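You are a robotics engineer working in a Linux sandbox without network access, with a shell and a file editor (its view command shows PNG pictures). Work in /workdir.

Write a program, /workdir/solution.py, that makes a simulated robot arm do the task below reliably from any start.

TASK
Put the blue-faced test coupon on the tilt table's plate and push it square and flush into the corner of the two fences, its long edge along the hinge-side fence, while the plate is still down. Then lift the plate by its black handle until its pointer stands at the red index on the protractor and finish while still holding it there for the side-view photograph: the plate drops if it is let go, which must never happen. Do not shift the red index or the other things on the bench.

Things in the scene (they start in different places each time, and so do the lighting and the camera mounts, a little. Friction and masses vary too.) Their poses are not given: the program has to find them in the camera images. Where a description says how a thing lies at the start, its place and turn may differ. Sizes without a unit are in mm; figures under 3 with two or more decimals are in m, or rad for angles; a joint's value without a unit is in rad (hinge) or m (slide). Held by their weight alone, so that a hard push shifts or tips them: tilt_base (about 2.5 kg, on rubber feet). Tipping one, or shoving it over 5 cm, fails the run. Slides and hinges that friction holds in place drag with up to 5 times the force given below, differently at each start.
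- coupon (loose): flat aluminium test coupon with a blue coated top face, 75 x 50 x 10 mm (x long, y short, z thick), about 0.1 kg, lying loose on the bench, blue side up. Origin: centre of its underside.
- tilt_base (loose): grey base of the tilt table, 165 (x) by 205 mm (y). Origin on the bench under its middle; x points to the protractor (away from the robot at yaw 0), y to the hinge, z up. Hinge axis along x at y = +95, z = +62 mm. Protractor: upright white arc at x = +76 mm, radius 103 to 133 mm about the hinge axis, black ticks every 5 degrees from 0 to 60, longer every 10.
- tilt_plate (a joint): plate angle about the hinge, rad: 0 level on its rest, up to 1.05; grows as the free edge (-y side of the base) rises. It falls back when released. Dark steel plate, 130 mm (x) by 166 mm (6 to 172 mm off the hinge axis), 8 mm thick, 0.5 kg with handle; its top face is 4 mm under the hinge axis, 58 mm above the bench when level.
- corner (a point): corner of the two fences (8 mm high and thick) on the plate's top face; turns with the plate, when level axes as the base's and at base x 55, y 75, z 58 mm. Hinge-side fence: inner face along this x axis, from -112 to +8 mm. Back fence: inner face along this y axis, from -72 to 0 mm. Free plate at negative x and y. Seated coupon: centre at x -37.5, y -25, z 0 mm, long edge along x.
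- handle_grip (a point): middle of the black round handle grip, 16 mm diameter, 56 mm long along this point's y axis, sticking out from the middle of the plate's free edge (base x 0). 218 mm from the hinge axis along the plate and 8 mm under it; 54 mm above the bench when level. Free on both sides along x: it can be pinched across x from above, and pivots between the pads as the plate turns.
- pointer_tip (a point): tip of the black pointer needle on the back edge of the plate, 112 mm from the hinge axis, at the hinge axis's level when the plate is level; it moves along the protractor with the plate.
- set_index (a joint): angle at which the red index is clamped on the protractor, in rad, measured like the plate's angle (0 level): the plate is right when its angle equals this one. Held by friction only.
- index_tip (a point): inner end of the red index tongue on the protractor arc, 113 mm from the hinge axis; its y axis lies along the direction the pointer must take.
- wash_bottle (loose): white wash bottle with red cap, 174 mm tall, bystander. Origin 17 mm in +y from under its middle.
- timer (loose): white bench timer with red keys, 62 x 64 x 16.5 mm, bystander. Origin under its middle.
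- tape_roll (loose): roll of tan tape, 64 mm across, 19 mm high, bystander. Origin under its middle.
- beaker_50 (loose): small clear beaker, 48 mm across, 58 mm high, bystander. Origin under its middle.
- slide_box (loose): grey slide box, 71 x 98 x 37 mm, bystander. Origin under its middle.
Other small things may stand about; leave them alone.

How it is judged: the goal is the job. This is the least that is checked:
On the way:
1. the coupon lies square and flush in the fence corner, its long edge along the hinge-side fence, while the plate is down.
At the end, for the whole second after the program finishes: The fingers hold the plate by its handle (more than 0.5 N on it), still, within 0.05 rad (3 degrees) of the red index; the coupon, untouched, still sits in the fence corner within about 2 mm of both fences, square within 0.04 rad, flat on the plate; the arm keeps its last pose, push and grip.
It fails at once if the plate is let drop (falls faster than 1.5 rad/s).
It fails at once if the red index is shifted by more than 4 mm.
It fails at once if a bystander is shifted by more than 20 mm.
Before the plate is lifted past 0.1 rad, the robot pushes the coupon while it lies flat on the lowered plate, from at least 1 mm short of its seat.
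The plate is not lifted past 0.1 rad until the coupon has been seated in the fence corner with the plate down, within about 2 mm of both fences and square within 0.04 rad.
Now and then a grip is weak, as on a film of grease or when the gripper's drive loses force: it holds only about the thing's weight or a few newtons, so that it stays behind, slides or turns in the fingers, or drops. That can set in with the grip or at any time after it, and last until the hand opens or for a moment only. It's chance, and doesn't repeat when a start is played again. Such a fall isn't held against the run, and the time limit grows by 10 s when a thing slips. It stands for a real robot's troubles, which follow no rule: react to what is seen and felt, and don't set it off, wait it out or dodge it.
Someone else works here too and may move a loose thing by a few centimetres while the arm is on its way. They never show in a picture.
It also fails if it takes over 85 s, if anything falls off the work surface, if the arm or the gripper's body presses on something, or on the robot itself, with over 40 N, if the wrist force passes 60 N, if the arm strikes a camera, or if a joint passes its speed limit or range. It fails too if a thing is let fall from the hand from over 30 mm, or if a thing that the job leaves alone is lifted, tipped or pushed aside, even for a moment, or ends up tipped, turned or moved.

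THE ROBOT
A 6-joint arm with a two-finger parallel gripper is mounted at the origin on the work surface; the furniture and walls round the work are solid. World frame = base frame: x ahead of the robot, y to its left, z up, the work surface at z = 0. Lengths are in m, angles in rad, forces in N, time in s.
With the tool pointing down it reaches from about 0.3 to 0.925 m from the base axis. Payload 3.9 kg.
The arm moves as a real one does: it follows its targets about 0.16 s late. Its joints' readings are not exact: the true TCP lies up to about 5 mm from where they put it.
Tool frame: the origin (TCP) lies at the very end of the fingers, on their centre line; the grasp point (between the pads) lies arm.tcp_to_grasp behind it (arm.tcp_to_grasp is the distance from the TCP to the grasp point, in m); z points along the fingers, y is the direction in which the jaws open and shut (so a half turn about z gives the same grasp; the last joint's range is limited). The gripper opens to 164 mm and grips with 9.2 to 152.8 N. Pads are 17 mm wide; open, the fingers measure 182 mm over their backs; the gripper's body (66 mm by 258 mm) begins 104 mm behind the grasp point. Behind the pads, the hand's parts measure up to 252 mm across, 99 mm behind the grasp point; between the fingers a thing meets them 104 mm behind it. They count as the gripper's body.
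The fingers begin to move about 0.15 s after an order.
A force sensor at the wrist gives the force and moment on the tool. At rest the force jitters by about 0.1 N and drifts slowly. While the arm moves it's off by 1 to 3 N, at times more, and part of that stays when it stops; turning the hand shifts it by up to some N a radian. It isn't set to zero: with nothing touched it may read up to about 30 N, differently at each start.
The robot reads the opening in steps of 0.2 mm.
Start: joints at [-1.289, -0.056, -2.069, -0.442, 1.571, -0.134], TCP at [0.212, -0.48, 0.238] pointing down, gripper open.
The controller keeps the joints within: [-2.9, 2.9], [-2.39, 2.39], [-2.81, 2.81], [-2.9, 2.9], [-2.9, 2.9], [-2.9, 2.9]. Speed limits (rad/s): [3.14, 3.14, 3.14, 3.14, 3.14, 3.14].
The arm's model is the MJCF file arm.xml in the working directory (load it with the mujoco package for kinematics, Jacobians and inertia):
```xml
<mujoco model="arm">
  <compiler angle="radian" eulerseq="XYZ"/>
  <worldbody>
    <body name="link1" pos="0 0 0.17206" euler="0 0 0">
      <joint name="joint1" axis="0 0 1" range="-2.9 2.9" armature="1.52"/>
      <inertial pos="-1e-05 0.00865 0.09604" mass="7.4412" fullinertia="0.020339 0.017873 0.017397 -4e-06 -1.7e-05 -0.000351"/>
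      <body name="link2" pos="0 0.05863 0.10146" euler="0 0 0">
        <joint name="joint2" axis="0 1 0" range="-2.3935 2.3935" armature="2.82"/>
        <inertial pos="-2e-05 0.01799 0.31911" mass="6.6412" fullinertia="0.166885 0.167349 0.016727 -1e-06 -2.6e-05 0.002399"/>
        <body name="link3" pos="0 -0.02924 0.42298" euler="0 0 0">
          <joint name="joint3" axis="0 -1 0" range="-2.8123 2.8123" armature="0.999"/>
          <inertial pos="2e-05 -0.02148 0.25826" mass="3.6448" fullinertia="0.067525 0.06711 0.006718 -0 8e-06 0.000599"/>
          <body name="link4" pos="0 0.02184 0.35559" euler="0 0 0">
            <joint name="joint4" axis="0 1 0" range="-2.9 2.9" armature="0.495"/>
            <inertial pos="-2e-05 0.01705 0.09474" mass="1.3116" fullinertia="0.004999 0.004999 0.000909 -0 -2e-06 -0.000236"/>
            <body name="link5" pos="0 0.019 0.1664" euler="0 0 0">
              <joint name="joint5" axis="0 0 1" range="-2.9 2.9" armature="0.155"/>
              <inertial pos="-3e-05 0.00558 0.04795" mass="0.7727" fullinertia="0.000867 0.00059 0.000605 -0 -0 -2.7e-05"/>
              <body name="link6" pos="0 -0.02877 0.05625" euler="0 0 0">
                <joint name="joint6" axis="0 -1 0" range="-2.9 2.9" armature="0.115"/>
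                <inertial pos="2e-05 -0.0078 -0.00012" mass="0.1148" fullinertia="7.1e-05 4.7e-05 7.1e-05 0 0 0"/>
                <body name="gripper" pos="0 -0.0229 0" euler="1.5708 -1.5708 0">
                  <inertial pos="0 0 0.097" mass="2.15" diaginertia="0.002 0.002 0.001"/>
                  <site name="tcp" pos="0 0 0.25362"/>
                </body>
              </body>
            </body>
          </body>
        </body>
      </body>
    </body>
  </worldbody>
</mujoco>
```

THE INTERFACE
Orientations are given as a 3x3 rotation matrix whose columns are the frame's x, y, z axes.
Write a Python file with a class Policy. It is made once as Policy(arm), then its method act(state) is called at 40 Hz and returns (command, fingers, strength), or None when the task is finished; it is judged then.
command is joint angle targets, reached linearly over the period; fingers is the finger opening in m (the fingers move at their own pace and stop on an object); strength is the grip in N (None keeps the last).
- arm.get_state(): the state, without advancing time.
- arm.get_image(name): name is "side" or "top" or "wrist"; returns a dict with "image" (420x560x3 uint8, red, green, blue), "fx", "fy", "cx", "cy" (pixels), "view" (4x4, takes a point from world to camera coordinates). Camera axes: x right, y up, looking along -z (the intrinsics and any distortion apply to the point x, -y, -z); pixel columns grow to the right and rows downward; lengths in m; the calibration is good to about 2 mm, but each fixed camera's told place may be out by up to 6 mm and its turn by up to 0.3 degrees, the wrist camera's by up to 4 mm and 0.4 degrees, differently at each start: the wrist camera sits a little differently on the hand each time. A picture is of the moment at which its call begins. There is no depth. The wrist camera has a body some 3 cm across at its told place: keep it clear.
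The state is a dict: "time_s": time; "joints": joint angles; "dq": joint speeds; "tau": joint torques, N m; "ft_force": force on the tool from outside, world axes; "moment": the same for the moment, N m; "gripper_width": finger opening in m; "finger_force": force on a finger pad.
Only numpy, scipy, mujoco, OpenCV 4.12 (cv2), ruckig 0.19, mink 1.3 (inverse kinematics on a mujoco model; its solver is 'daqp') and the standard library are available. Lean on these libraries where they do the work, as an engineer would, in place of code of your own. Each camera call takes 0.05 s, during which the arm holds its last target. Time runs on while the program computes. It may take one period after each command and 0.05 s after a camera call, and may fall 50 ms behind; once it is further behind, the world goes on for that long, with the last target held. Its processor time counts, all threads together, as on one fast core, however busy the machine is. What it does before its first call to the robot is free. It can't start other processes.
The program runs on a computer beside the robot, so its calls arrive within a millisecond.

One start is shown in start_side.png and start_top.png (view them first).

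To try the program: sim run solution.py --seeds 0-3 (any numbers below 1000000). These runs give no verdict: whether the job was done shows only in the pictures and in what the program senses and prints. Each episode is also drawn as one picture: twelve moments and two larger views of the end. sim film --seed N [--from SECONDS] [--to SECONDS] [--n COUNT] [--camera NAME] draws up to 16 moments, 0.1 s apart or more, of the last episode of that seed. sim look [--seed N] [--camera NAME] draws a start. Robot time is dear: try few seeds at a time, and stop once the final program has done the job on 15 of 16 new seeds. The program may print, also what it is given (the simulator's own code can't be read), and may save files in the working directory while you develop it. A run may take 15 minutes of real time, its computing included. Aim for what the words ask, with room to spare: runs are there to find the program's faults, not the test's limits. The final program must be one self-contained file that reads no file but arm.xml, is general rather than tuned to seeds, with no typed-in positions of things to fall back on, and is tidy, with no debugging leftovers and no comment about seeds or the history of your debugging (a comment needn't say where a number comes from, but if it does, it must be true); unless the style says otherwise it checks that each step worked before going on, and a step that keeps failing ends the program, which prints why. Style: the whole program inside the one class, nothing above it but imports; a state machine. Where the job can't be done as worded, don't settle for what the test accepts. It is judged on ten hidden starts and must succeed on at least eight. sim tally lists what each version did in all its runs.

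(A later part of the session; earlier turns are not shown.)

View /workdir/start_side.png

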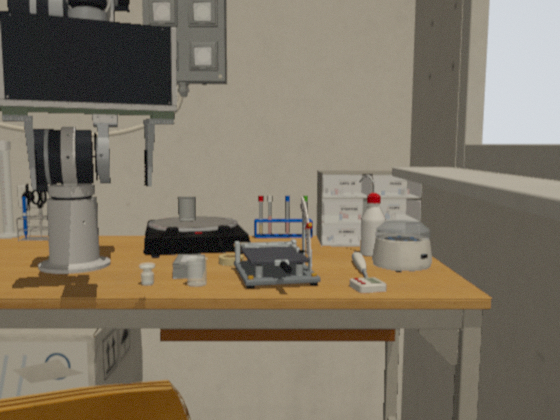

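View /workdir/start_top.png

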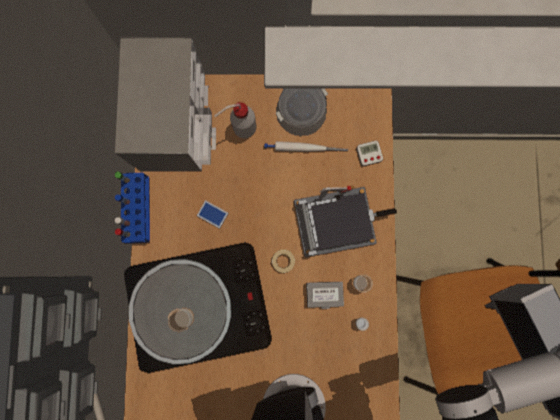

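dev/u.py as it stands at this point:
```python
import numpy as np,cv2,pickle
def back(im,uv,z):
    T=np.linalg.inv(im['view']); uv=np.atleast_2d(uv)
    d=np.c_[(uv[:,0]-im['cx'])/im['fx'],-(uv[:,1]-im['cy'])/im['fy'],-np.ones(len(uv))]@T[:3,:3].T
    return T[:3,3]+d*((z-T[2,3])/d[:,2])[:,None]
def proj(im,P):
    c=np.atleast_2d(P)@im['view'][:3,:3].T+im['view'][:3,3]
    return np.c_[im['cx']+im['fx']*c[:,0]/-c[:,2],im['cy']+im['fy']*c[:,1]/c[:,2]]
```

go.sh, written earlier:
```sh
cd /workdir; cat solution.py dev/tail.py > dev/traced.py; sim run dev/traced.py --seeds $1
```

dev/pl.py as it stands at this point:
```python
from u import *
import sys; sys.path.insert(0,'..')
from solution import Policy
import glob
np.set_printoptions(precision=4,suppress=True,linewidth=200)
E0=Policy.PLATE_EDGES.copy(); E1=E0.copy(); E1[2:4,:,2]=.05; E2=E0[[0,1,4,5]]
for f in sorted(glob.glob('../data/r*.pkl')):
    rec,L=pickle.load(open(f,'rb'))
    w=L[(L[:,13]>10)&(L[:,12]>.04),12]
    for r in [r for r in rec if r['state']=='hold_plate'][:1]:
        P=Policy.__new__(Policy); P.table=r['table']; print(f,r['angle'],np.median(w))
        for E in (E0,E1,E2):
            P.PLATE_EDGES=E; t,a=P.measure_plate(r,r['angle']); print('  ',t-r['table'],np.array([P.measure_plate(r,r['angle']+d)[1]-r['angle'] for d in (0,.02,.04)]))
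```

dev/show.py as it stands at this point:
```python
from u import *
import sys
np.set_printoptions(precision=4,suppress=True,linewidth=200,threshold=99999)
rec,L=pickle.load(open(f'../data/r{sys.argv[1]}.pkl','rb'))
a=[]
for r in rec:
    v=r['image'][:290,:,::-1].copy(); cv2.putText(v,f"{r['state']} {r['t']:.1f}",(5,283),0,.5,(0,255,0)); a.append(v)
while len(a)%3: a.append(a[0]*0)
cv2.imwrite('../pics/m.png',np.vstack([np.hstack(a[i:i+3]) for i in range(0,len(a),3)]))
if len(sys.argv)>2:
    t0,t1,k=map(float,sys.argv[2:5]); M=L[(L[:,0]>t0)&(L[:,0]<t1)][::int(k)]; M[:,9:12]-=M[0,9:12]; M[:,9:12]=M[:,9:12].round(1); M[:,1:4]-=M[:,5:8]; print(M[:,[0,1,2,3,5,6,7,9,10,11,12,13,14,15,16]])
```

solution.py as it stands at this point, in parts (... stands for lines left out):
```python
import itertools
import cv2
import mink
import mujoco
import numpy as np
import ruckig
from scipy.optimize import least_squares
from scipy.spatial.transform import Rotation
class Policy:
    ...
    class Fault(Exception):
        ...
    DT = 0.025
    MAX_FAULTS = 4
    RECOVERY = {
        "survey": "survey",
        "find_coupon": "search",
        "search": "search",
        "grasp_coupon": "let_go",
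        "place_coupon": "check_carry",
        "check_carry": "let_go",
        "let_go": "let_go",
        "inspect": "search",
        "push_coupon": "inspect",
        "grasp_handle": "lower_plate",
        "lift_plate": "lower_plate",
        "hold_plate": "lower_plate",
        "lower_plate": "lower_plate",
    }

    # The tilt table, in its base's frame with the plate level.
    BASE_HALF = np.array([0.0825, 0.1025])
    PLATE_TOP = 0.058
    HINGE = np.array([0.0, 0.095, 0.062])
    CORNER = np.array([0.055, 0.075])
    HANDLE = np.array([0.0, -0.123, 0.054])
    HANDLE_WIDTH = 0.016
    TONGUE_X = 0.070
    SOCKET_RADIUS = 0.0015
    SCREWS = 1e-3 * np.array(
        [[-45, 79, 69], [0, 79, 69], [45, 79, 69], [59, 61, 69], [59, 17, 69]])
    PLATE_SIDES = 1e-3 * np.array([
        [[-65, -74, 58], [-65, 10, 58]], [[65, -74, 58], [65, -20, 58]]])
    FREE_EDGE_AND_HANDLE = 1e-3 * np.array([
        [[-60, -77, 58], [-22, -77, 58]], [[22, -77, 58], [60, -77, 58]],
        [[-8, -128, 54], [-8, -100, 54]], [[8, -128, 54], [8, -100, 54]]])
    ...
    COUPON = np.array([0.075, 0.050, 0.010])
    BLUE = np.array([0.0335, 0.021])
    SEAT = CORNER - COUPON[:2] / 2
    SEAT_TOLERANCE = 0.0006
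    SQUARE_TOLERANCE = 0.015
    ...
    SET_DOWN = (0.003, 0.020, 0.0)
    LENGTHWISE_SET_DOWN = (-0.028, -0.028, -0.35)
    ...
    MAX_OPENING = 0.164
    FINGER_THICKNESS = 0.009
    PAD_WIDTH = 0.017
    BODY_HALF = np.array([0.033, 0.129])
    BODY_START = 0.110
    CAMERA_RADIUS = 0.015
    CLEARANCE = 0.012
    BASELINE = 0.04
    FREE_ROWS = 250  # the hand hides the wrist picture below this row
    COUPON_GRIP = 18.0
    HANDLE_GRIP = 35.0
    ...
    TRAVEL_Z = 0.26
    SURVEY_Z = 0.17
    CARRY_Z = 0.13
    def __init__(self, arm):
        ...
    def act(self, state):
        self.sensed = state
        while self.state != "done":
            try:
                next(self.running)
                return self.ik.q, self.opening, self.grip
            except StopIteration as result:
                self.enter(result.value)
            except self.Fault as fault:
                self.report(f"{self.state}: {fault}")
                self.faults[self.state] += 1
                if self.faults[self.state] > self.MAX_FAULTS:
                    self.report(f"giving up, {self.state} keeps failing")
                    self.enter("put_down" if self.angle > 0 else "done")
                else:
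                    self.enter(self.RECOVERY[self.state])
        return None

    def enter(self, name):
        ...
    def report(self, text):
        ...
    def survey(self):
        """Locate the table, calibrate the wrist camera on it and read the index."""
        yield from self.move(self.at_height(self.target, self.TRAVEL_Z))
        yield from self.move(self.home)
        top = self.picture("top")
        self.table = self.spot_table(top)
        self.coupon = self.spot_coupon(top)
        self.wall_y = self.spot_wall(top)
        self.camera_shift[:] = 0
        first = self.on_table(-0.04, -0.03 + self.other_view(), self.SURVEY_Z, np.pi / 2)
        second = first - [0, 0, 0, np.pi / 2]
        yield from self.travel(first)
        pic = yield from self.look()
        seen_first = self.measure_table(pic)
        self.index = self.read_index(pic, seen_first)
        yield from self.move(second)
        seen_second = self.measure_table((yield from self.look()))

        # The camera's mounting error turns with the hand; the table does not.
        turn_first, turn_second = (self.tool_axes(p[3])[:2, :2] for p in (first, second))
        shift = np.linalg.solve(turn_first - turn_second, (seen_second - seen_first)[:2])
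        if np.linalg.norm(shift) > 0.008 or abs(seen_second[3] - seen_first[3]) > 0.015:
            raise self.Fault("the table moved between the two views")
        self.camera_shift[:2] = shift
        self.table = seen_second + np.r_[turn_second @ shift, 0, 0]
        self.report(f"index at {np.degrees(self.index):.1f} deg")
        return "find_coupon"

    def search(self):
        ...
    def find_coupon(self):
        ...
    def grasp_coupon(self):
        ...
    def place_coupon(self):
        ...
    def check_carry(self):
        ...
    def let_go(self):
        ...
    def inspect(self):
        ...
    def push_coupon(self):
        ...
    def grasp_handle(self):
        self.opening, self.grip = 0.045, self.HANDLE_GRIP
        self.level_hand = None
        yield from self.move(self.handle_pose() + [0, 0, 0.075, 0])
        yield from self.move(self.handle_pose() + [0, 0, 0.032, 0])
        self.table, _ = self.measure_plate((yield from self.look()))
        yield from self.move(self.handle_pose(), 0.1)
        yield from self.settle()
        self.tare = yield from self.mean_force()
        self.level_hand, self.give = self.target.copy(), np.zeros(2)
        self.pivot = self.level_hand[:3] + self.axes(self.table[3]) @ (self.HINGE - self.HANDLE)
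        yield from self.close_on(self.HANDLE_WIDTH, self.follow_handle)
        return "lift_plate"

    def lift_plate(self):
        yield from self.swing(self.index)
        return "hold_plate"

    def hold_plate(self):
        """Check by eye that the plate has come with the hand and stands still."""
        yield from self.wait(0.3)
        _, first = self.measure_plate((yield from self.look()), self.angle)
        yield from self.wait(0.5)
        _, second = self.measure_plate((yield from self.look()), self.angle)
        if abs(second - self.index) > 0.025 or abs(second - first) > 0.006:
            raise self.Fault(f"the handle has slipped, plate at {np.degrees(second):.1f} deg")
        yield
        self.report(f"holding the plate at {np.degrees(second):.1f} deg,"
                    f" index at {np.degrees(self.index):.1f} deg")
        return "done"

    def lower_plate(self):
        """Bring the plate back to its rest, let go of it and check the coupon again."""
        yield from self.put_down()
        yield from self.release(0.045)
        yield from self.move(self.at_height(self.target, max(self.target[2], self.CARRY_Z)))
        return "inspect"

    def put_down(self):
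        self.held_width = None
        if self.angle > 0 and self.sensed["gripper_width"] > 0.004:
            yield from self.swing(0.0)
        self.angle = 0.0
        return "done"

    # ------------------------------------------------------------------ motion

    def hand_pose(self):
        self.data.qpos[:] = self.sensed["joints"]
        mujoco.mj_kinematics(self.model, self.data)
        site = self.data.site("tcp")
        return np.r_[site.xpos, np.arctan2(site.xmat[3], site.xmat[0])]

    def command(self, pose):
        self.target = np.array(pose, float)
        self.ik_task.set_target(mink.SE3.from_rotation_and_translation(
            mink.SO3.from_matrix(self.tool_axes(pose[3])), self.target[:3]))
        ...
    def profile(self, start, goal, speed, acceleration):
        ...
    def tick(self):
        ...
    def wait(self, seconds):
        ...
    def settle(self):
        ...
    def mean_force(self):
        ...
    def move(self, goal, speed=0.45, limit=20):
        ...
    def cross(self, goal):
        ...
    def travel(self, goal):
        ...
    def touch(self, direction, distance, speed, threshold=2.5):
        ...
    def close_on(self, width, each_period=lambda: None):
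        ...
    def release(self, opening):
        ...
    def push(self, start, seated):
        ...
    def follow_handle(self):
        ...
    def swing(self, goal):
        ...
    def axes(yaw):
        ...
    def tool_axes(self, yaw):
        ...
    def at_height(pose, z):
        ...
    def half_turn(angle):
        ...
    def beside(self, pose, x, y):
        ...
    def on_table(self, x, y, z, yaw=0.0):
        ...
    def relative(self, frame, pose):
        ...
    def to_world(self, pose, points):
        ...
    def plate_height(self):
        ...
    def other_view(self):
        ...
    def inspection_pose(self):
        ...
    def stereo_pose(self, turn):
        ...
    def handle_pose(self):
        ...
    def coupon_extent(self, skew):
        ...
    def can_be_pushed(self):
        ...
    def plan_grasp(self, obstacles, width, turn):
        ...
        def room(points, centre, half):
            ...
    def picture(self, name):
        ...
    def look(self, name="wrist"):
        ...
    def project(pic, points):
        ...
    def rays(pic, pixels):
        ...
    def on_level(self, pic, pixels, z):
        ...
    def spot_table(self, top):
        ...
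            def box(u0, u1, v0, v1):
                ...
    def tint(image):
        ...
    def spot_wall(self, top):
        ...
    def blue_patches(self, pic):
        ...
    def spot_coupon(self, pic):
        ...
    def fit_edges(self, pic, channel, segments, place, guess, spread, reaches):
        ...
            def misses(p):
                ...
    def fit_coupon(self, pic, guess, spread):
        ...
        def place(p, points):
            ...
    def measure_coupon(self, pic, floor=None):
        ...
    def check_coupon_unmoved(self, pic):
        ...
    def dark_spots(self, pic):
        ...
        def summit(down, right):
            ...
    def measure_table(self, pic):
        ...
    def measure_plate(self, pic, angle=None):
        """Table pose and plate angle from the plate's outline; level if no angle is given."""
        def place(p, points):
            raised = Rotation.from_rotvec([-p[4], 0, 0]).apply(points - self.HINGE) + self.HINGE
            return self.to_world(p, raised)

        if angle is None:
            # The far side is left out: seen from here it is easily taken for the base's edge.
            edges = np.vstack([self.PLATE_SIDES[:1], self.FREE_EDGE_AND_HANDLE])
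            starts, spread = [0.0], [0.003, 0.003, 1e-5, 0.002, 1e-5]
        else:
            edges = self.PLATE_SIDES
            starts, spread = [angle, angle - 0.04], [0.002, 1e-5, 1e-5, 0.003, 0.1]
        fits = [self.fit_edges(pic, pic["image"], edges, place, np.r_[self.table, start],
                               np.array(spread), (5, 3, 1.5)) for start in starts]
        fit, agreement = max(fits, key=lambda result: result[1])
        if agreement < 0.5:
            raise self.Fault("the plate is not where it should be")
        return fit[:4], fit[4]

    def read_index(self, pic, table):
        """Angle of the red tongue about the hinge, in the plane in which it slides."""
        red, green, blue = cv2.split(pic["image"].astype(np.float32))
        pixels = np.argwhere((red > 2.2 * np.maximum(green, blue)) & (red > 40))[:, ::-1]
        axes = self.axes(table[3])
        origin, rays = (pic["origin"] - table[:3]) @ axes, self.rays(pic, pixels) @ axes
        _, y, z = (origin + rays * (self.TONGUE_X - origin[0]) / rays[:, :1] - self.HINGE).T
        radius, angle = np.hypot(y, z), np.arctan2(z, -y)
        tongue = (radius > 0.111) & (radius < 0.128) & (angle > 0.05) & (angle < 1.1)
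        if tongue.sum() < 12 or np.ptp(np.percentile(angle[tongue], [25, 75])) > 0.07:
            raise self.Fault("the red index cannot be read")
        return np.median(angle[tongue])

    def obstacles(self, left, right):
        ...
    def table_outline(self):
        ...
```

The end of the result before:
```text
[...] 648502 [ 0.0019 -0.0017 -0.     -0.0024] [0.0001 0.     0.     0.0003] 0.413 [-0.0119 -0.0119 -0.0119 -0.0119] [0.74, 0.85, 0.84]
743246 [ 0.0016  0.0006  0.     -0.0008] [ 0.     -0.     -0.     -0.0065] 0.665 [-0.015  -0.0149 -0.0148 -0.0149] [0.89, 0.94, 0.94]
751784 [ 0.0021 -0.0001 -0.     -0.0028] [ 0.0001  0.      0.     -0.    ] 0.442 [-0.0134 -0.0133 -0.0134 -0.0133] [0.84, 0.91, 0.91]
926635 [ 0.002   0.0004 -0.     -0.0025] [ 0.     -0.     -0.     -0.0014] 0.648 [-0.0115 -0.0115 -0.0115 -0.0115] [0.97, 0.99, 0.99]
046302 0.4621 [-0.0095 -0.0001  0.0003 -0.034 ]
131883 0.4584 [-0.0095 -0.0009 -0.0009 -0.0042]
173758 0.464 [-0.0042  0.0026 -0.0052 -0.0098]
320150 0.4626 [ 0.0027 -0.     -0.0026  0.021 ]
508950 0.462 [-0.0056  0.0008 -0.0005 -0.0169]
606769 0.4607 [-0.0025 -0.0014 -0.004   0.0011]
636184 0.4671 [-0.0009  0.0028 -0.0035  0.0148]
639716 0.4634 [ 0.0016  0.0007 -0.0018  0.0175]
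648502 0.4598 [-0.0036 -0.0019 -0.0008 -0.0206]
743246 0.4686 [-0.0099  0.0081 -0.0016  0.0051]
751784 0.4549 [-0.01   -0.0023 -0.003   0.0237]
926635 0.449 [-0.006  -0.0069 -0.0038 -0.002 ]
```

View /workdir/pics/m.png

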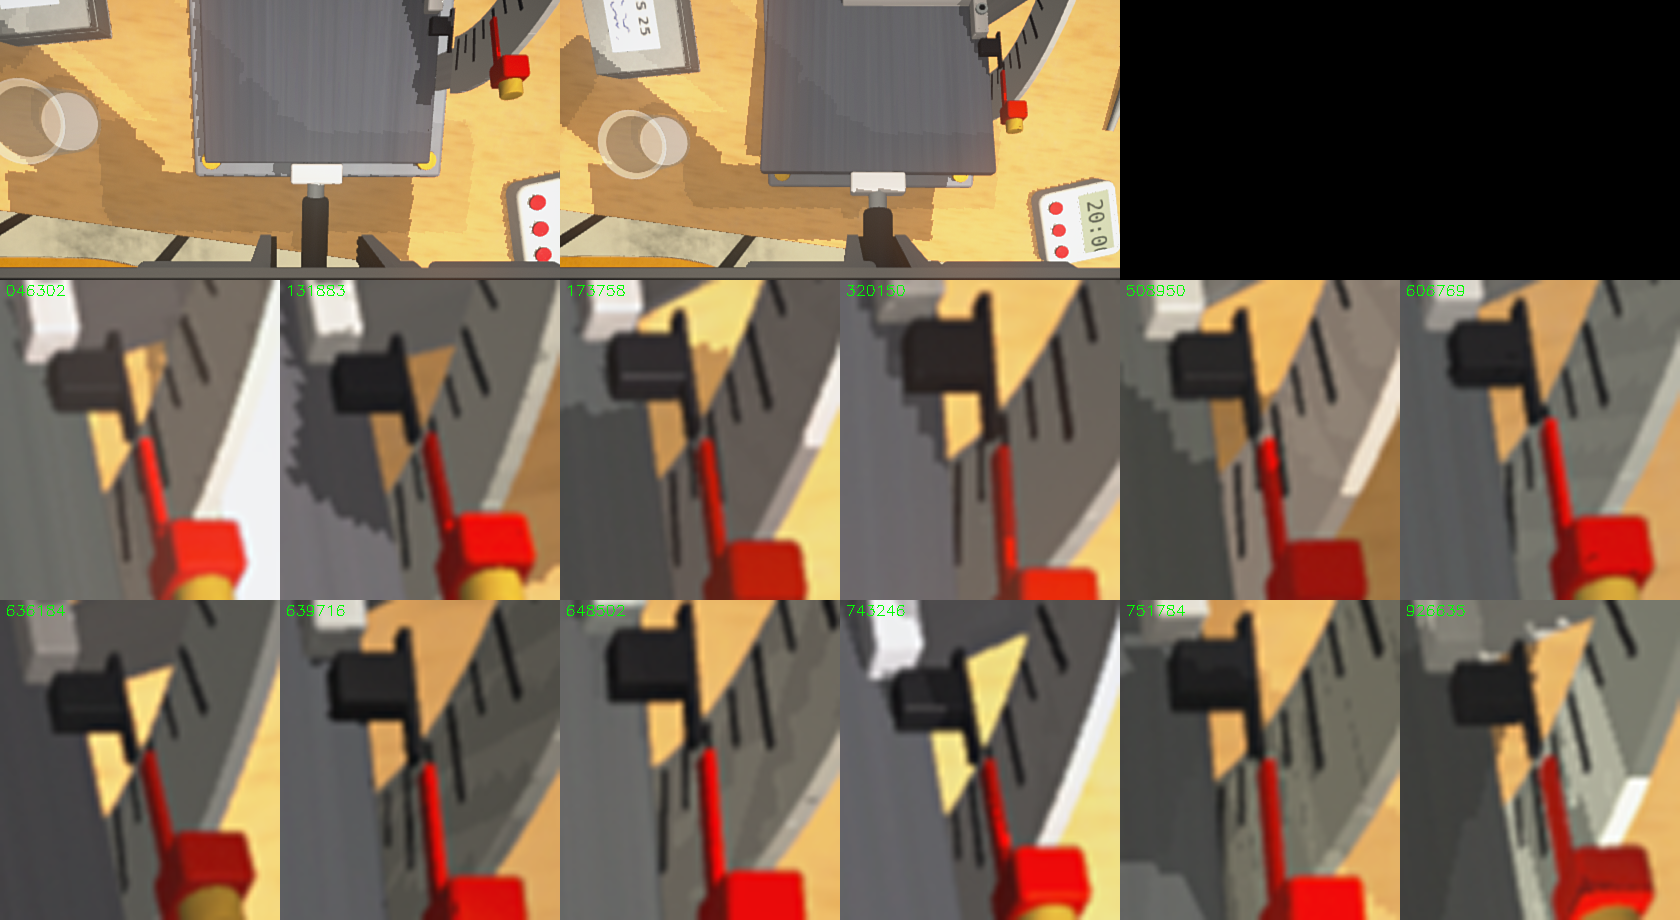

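```bash
cd /workdir/dev; cat > geo.py <<'E'
from u import *
import sys,glob; sys.path.insert(0,'..')
from solution import Policy
from scipy.spatial.transform import Rotation
np.set_printoptions(precision=2,suppress=True,linewidth=200)
a=[]
def edge(P,r,t,seg,ax):
    e=np.eye(3)[ax]; f,ag=P.fit_edges(r,r['image'],np.array([seg])*1e-3,lambda p,x:P.to_world(t,x+p[0]*e),[0.],np.array([.01]),(2.5,1.5)); return f[0]*1e3 if ag>.6 else np.nan
rows=[]
for f in sorted(glob.glob('../data/r*.pkl')):
    rec,L=pickle.load(open(f,'rb')); P=Policy.__new__(Policy); o=[]
    for r in (rec[1],rec[2],[r for r in rec if r['state']=='inspect'][-1]):
        P.table=r['table']; t=P.measure_table(r)
        o+=[edge(P,r,t,s,x) for s,x in (([[-65,-50,58],[-65,10,58]],0),([[65,-70,58],[65,-25,58]],0),([[22,-77,58],[60,-77,58]],1),([[-8,-135,54],[-8,-100,54]],0),([[8,-135,54],[8,-100,54]],0))]
    rows.append(o)
    # tongue plane from the two survey views
    res=[]
    for x in (.069,.070,.071,.072):
        P.TONGUE_X=x; q=[]
        for r in rec[1:3]:
            P.table=r['table']
            try: q.append(np.degrees(P.read_index(r,P.measure_table(r))))
            except Exception: q.append(np.nan)
        res+=q
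    print(f[9:15],np.array(res))
    if len(a)<6:
        r=rec[1]; P.table=r['table']; t=P.measure_table(r); r2=[r for r in rec if r['state']=='inspect'][-1]; P.table=r2['table']; col=[]
        for r,t in ((r,t),(r2,P.measure_table(r2))):
            uv=P.project(r,P.to_world(t,np.array([[x,-.017,.062] for x in (.068,.069,.070,.071,.072)]))); c=uv[2]
            v=cv2.resize(cv2.getRectSubPix(r['image'][:,:,::-1].copy(),(28,28),tuple(map(float,c))),None,fx=10,fy=10,interpolation=cv2.INTER_CUBIC)
            for u in uv: cv2.circle(v,tuple(((u-c)*10+139.5).astype(int).tolist()),2,(0,255,0),-1)
            col.append(v)
        a.append(np.vstack(col))
print(np.nanmedian(rows,0).reshape(3,5)); print(np.nanstd(rows,0).reshape(3,5))
cv2.imwrite('../pics/m.png',np.hstack(a))
E
python geo.py 2>&1 | grep -v Warn
```

View /workdir/pics/m.png

```text
  print(np.nanmedian(rows,0).reshape(3,5)); print(np.nanstd(rows,0).reshape(3,5))
  var = nanvar(a, axis=axis, dtype=dtype, out=out, ddof=ddof,
046302 [41.8  42.98 41.1  41.21 40.35 39.55 39.6  37.77]
131883 [42.59 44.58 41.88 42.88 41.16 41.1  40.4  39.11]
173758 [33.39 35.73 32.47 33.39 31.53 31.18 30.63 28.73]
320150 [24.48 27.67 23.47 24.42 22.43 21.04 21.4  17.63]
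508950 [32.56 34.03 31.61 31.5  30.65 29.13 29.71 26.53]
606769 [34.97 36.81 34.08 34.15 33.18 31.77 32.35 29.03]
636184 [42.9  44.58 42.15 42.63 41.4  40.68 40.63 38.44]
639716 [29.21 32.53 28.23 29.23 27.24 26.03 26.23 22.71]
648502 [24.69 27.1  23.67 23.99 22.67 21.15 21.64 18.11]
743246 [38.89 39.71 38.1  37.9  37.3  36.17 36.44 34.19]
751784 [26.3  27.61 25.32 25.1  24.37 22.65 23.4  20.23]
926635 [37.92 39.45 37.14 37.34 36.35 35.3  35.53 33.13]
[[-0.06 -0.3    nan   nan   nan]
 [-1.58  0.04 -0.1   0.02 -0.35]
 [ 0.36  0.11  0.46  0.26 -0.1 ]]
[[0.46 0.33  nan  nan  nan]
 [1.08 0.1  0.39 0.16 0.18]
 [0.95 0.21 0.24 0.1  0.14]]
```

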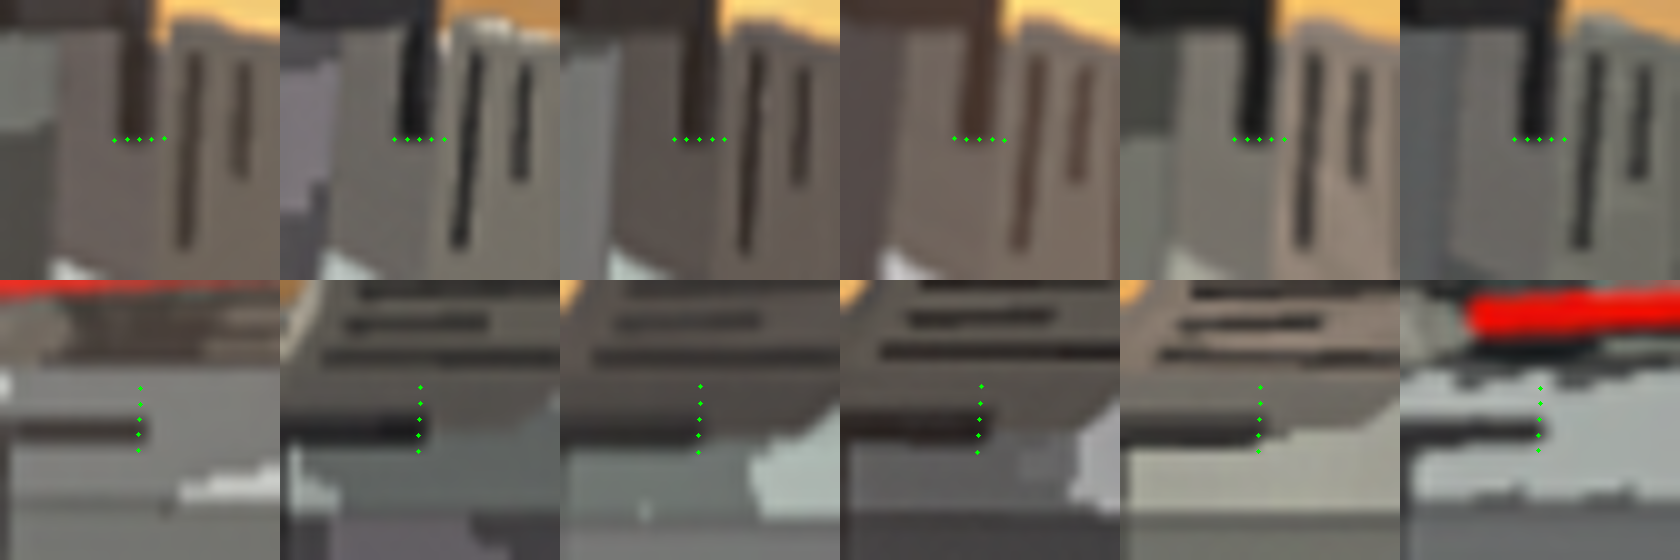

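```bash
cd /workdir; cat > dev/ed4.py <<'E'
exec(open('dev/ed.py').read())
sub('lift_plate','''
    def lift_plate(self):
        """Lift to the index, then make up by eye for what the handle crept in the pads."""
        yield from self.swing(self.index)
        seen = yield from self.plate_angle()
        if abs(seen - self.angle) > 0.035:
            raise self.Fault(f"the handle has slipped, plate at {np.degrees(seen):.1f} deg")
        yield from self.swing(self.angle + self.index - seen)
        return "hold_plate"
''')
sub('hold_plate','''
    def hold_plate(self):
        """Check that the plate stands still at the index."""
        first = yield from self.plate_angle()
        yield from self.wait(0.3)
        second = yield from self.plate_angle()
        if abs(second - self.index) > 0.015 or abs(second - first) > 0.005:
            raise self.Fault(f"the plate does not stay put, now at {np.degrees(second):.1f} deg")
        yield from self.tick()
        self.report(f"holding the plate at {np.degrees(second):.1f} deg,"
                    f" index at {np.degrees(self.index):.1f} deg")
        return "done"
''')
sub('swing','''
    def swing(self, goal, speed=0.3):
        """Turn the plate by its handle."""
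        for (self.angle,) in self.profile([self.angle], [goal], [speed], [1.0]):
            self.follow_handle()
            yield from self.tick()
            if np.linalg.norm(self.sensed["ft_force"] - self.tare) > 25:
                raise self.Fault("the plate is stuck")
''')
sub('put_down','''
    def put_down(self):
        """Lower the plate if it is still held. After a slip it rests early, so feel for that."""
        self.held_width = None
        if self.angle > 0 and self.sensed["gripper_width"] > 0.004:
            yield from self.swing(min(self.angle, 0.09), 0.5)
            for (self.angle,) in self.profile([self.angle], [0.0], [0.05], [1.0]):
                self.follow_handle()
                yield
                if self.sensed["ft_force"][2] - self.tare[2] > 4:
                    break
        self.angle = 0.0
        return "done"
''')
rep('''    def read_index(self, pic, table):''','''    def plate_angle(self):
        yield from self.wait(0.2)
        return self.measure_plate((yield from self.look()), self.angle)[1]

    def read_index(self, pic, table):''')
rep("TONGUE_X = 0.070\n","TONGUE_X = 0.0702\n")
rep('''            edges = np.vstack([self.PLATE_SIDES[:1], self.FREE_EDGE_AND_HANDLE])
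''','''            edges = self.FREE_EDGE_AND_HANDLE
''')
rep('''            # The far side is left out: seen from here it is easily taken for the base's edge.
''','''            # The level plate's sides are too easily taken for the base's edges.
''')
rep("[0.003, 0.003, 1e-5, 0.002, 1e-5]","[0.003, 0.003, 1e-5, 1e-5, 1e-5]")
rep('''        self.table = seen_second + np.r_[turn_second @ shift, 0, 0]
''','''        measured = seen_second + np.r_[turn_second @ shift, 0, 0]
        self.wall_y += np.clip(measured[1] - self.table[1], -0.01, 0.01)  # the top camera's error
        self.table = measured
''')
rep('''                    self.enter("put_down" if self.angle > 0 else "done")''','''                    self.enter("put_down" if self.angle > 0 else "done")''')
rep('''        "lower_plate": "lower_plate",
''','''        "lower_plate": "lower_plate",
        "put_down": "done",
''')
rep('''                    self.report(f"giving up, {self.state} keeps failing")''','''                    self.report(f"giving up, {self.state} keeps failing")''')
open('solution.py','w').write(s)
E
python dev/ed4.py; cd dev; sed -i 's/round(h\[0\]\[.angle.\],3),np.array.*,ag\[:3\])/round(h[0]["angle"],3),round(an-h[0]["angle"],4),ag[:3])/' pl2.py; python pl2.py; sh go.sh 23; sh go.sh 9; sh go.sh 26-31
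```

```text
046302 [ 0.0014 -0.0007 -0.     -0.    ] [ 0.0002  0.      0.     -0.0092] 0.718 -0.0112 [1.0, 0.88, 0.88]
131883 [ 0.0022 -0.001  -0.     -0.    ] [-0.0005  0.      0.     -0.0142] 0.73 -0.0058 [0.95, 0.9, 0.88]
173758 [ 0.0022 -0.0002 -0.     -0.    ] [ 0.      0.      0.     -0.0078] 0.567 -0.009 [0.98, 0.9, 0.9]
320150 [ 0.0012  0.0004 -0.     -0.    ] [-0.0004  0.      0.     -0.0113] 0.41 -0.009 [0.97, 0.87, 0.87]
508950 [ 0.0019 -0.0003 -0.     -0.    ] [ 0.0004 -0.     -0.     -0.003 ] 0.552 -0.0124 [1.0, 0.99, 0.99]
606769 [ 0.0012 -0.0031 -0.     -0.    ] [ 0.0003  0.      0.     -0.0005] 0.595 -0.011 [0.67, 0.87, 0.87]
636184 [ 0.0015 -0.001  -0.     -0.    ] [-0.     0.     0.    -0.012] 0.736 -0.0123 [1.0, 0.87, 0.88]
639716 [ 0.0027 -0.0003 -0.     -0.    ] [-0.0002 -0.     -0.     -0.0066] 0.493 -0.0111 [0.92, 0.81, 0.81]
648502 [ 0.0016 -0.0018 -0.     -0.    ] [ 0.0003  0.      0.     -0.0011] 0.413 -0.012 [0.58, 0.85, 0.85]
743246 [ 0.0015  0.0006 -0.     -0.    ] [ 0.0001 -0.     -0.     -0.0076] 0.665 -0.0149 [0.95, 0.94, 0.94]
751784 [ 0.0017 -0.0002 -0.     -0.    ] [ 0.0004  0.      0.     -0.0023] 0.442 -0.0134 [0.73, 0.91, 0.91]
926635 [ 0.0017  0.0004 -0.     -0.    ] [ 0.0004 -0.     -0.     -0.0043] 0.648 -0.0116 [0.92, 0.99, 0.99]
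seed 23: ran (53.1 s, 0.5 s of it while the program computed)
  peaks (forces smoothed over 0.04 s; joint_speed as a share of its limit): {'wrist_N': 10.91, 'joint_speed': 0.64}; upsets: ['coupon was moved 27 mm at 7.7 s']
  printed:
    tag 698185
      6.2 s  index at 37.1 deg
       grasp 4 0.05 [0.   0.02 0.   0.  ] [0.556 0.337 0.    0.599] 0.0 4434 shift [ 0.0022 -0.0027  0.    ]
       grasp 6 0.075 [-0.     0.03   0.    -1.571] [ 0.519  0.338  0.    -0.974] 0.004 2881 shift [ 0.0022 -0.0027  0.    ]
       touch [ 0  0 -1] (0.0041, 0.0039)
       22.1 -> place_coupon
       touch [ 0  0 -1] (0.0099, 0.064)
     30.3 s  coupon 45.5 mm from the back fence, 76.3 mm from the hinge-side fence, -0.350 rad off square
       touch [ 0  0 -1] (0.0037, 0.0611)
       touch [0.2 1.  0. ] (0.0026, 0.0641)
       touch [ 1.  -0.1  0. ] (0.0029, 0.0641)
     43.6 s  coupon -0.1 mm from the back fence, 0.0 mm from the hinge-side fence, 0.000 rad off square
       47.6 -> lift_plate
       fit lift_plate [ 0.5869  0.0803  0.0059 -0.2174  0.6403] 0.79
       fit lift_plate [ 0.5869  0.0803  0.0059 -0.2174  0.6405] 0.79
     51.8 s  holding the plate at 37.1 deg, index at 37.1 deg
seed 23 drawn, picture: /workdir/pics/film_19_23.png
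1 run
seed 9: ran (58.57 s, 0.49 s of it while the program computed)
  peaks (forces smoothed over 0.04 s; joint_speed as a share of its limit): {'wrist_N': 14.4, 'joint_speed': 0.68}; upsets: ['coupon was moved 22 mm at 13.8 s']
  printed:
    tag 320150
      6.4 s  index at 23.2 deg
       grasp 3 0.05 [-0.    0.04  0.    0.  ] [ 0.539  0.229  0.    -1.162] -0.017 2278 shift [-0.0004 -0.0036  0.    ]
       grasp 5 0.075 [-0.    -0.03   0.    -1.571] [0.566 0.272 0.    0.407] 0.019 2300 shift [-0.0004 -0.0036  0.    ]
       fit grasp_coupon [ 0.5778  0.2446  0.     -1.1642  0.      0.    ] 0.0
     14.7 s  grasp_coupon: the coupon has moved
       grasp 9 0.05 [0.   0.04 0.   0.  ] [ 0.52   0.218  0.    -1.164] 0.002 2469 shift [-0.0004 -0.0036  0.    ]
       grasp 11 0.075 [ 0.     0.     0.    -1.571] [0.559 0.234 0.    0.407] 0.06 1627 shift [-0.0004 -0.0036  0.    ]
       touch [ 0  0 -1] (0.0049, 0.0031)
       27.5 -> place_coupon
       touch [ 0  0 -1] (0.0104, 0.0628)
     36.2 s  coupon 46.7 mm from the back fence, 81.6 mm from the hinge-side fence, -0.354 rad off square
       touch [ 0  0 -1] (0.0031, 0.061)
       touch [-0.1  1.   0. ] (0.0035, 0.064)
       touch [1.  0.2 0. ] (0.0028, 0.064)
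     49.8 s  coupon -0.1 mm from the back fence, -0.0 mm from the hinge-side fence, -0.002 rad off square
       53.9 -> lift_plate
     57.2 s  holding the plate at 23.3 deg, index at 23.2 deg
seed 9 drawn, picture: /workdir/pics/film_20_9.png
1 run
seed 26: ran (49.87 s, 0.49 s of it while the program computed)
  peaks (forces smoothed over 0.04 s; joint_speed as a share of its limit): {'wrist_N': 10.23, 'joint_speed': 0.54}
  printed:
    tag 709041
      6.4 s  index at 34.2 deg
       grasp 3 0.05 [-0.   -0.04  0.    0.  ] [0.606 0.214 0.    0.799] 0.005 2670 shift [ 0.004  -0.0003  0.    ]
       grasp 5 0.075 [-0.     0.015  0.    -1.571] [ 0.623  0.176  0.    -0.768] -0.021 4289 shift [ 0.004  -0.0003  0.    ]
       fit grasp_coupon [ 0.6324  0.1849  0.0023  0.8024  0.0019 -0.0055] 0.77
       touch [ 0  0 -1] (0.0049, 0.0031)
       22.4 -> place_coupon
       touch [ 0  0 -1] (0.0105, 0.0626)
     29.7 s  coupon 15.9 mm from the back fence, 31.4 mm from the hinge-side fence, -0.005 rad off square
       touch [ 0  0 -1] (0.0029, 0.0612)
       touch [-0.1  1.   0. ] (0.0041, 0.0642)
       touch [1.  0.2 0. ] (0.0027, 0.0642)
     40.5 s  coupon 0.1 mm from the back fence, -0.0 mm from the hinge-side fence, -0.001 rad off square
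       44.5 -> lift_plate
     48.5 s  holding the plate at 34.1 deg, index at 34.2 deg
seed 27: ran (43.38 s, 0.5 s of it while the program computed)
  peaks (forces smoothed over 0.04 s; joint_speed as a share of its limit): {'wrist_N': 13.3, 'joint_speed': 0.62}; upsets: ['coupon was moved 32 mm at 8.1 s']
  printed:
    tag 604924
      6.2 s  index at 28.2 deg
       grasp 4 0.05 [-0.    0.01  0.    0.  ] [ 0.486  0.335  0.    -0.85 ] 0.014 3492 shift [-0.0005 -0.0049  0.    ]
       touch [ 0  0 -1] (0.0046, 0.0034)
       16.4 -> place_coupon
       touch [ 0  0 -1] (0.0106, 0.0628)
     23.6 s  coupon 13.4 mm from the back fence, 30.7 mm from the hinge-side fence, -0.000 rad off square
       touch [ 0  0 -1] (0.0034, 0.061)
       touch [0.1 1.  0. ] (0.0034, 0.064)
       touch [1. 0. 0.] (0.003, 0.064)
     34.4 s  coupon 0.0 mm from the back fence, -0.0 mm from the hinge-side fence, -0.001 rad off square
       38.4 -> lift_plate
     42.0 s  holding the plate at 28.2 deg, index at 28.2 deg
seed 28: ran (41.86 s, 0.48 s of it while the program computed)
  peaks (forces smoothed over 0.04 s; joint_speed as a share of its limit): {'wrist_N': 12.5, 'joint_speed': 0.68}
  printed:
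    tag 492930
      6.1 s  index at 33.1 deg
       grasp 3 0.05 [0.    0.025 0.    0.   ] [ 0.506  0.232  0.    -1.002] 0.015 2567 shift [-0.0028 -0.0004  0.    ]
       touch [ 0  0 -1] (0.0044, 0.0036)
       15.3 -> place_coupon
       touch [ 0  0 -1] (0.0103, 0.0633)
     21.7 s  coupon 13.2 mm from the back fence, 30.6 mm from the hinge-side fence, -0.001 rad off square
       touch [ 0  0 -1] (0.0034, 0.0611)
       touch [0.2 1.  0. ] (0.0034, 0.0641)
       touch [ 1.  -0.1  0. ] (0.0033, 0.0641)
     32.5 s  coupon -0.0 mm from the back fence, -0.0 mm from the hinge-side fence, -0.001 rad off square
       36.6 -> lift_plate
     40.5 s  holding the plate at 33.2 deg, index at 33.1 deg
seed 29: ran (49.72 s, 0.49 s of it while the program computed)
  peaks (forces smoothed over 0.04 s; joint_speed as a share of its limit): {'wrist_N': 11.24, 'joint_speed': 0.57}
  printed:
    tag 992087
      6.2 s  index at 23.1 deg
       grasp 3 0.05 [ 0.01  0.01  0.   -0.  ] [0.539 0.325 0.    0.701] 0.009 3971 shift [ 0.0023 -0.0019  0.    ]
       grasp 5 0.075 [ 0.01   0.03   0.    -1.571] [ 0.511  0.329  0.    -0.87 ] 0.017 2512 shift [ 0.0023 -0.0019  0.    ]
       touch [ 0  0 -1] (0.0041, 0.0039)
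       18.4 -> place_coupon
       touch [ 0  0 -1] (0.0099, 0.064)
     26.9 s  coupon 45.3 mm from the back fence, 74.1 mm from the hinge-side fence, -0.275 rad off square
       touch [ 0  0 -1] (0.0037, 0.0611)
       touch [0.1 1.  0. ] (0.0029, 0.0641)
       touch [ 1. -0.  0.] (0.0031, 0.0641)
     40.4 s  coupon -0.1 mm from the back fence, -0.0 mm from the hinge-side fence, -0.001 rad off square
       44.4 -> lift_plate
     48.4 s  holding the plate at 23.1 deg, index at 23.1 deg
seed 30: ran (48.17 s, 0.47 s of it while the program computed)
  peaks (forces smoothed over 0.04 s; joint_speed as a share of its limit): {'wrist_N': 13.32, 'joint_speed': 0.55}
  printed:
    tag 930800
      6.3 s  index at 31.0 deg
       grasp 3 0.05 [-0.    0.04  0.    0.  ] [ 0.542  0.315  0.    -0.217] 0.008 3296 shift [ 0.0013 -0.001   0.    ]
       grasp 5 0.075 [ 0.    -0.03   0.    -1.571] [0.521 0.361 0.    1.35 ] -0.002 4536 shift [ 0.0013 -0.001   0.    ]
       touch [ 0  0 -1] (0.0042, 0.0038)
       19.7 -> place_coupon
       touch [ 0  0 -1] (0.0104, 0.0634)
     27.2 s  coupon 15.0 mm from the back fence, 31.1 mm from the hinge-side fence, -0.001 rad off square
       touch [ 0  0 -1] (0.0037, 0.061)
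       touch [-0.  1.  0.] (0.0039, 0.064)
       touch [1.  0.1 0. ] (0.0032, 0.064)
     38.3 s  coupon -0.0 mm from the back fence, -0.1 mm from the hinge-side fence, -0.002 rad off square
       42.4 -> lift_plate
     46.8 s  holding the plate at 31.0 deg, index at 31.0 deg
seed 31: ran (47.41 s, 0.51 s of it while the program computed)
  peaks (forces smoothed over 0.04 s; joint_speed as a share of its limit): {'wrist_N': 14.66, 'joint_speed': 0.55}; upsets: ['coupon was moved 18 mm at 10.5 s']
  printed:
    tag 072597
      6.3 s  index at 42.4 deg
       grasp 3 0.05 [0. 0. 0. 0.] [0.521 0.259 0.    0.372] 0.064 2372 shift [-0.0014 -0.0056  0.    ]
       fit grasp_coupon [0.5208 0.2593 0.     0.3718 0.     0.    ] 0.0
     11.6 s  grasp_coupon: the coupon has moved
       grasp 6 0.05 [0. 0. 0. 0.] [0.521 0.278 0.    0.376] 0.04 3170 shift [-0.0014 -0.0056  0.    ]
       touch [ 0  0 -1] (0.0049, 0.0031)
       20.0 -> place_coupon
       touch [ 0  0 -1] (0.0109, 0.0622)
     26.7 s  coupon 15.7 mm from the back fence, 31.1 mm from the hinge-side fence, -0.004 rad off square
       touch [ 0  0 -1] (0.0031, 0.061)
       touch [0. 1. 0.] (0.0038, 0.064)
       touch [1.  0.1 0. ] (0.0025, 0.064)
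     37.6 s  coupon -0.1 mm from the back fence, -0.1 mm from the hinge-side fence, -0.000 rad off square
       fit grasp_handle [ 0.4796 -0.0622  0.0029 -0.0299 -0.    ] 0.73
       41.6 -> lift_plate
     46.1 s  holding the plate at 42.5 deg, index at 42.4 deg
seed 26 drawn, picture: /workdir/pics/film_26_26.png
seed 27 drawn, picture: /workdir/pics/film_26_27.png
seed 28 drawn, picture: /workdir/pics/film_26_28.png
seed 29 drawn, picture: /workdir/pics/film_26_29.png
seed 30 drawn, picture: /workdir/pics/film_26_30.png
seed 31 drawn, picture: /workdir/pics/film_26_31.png
6 run
```

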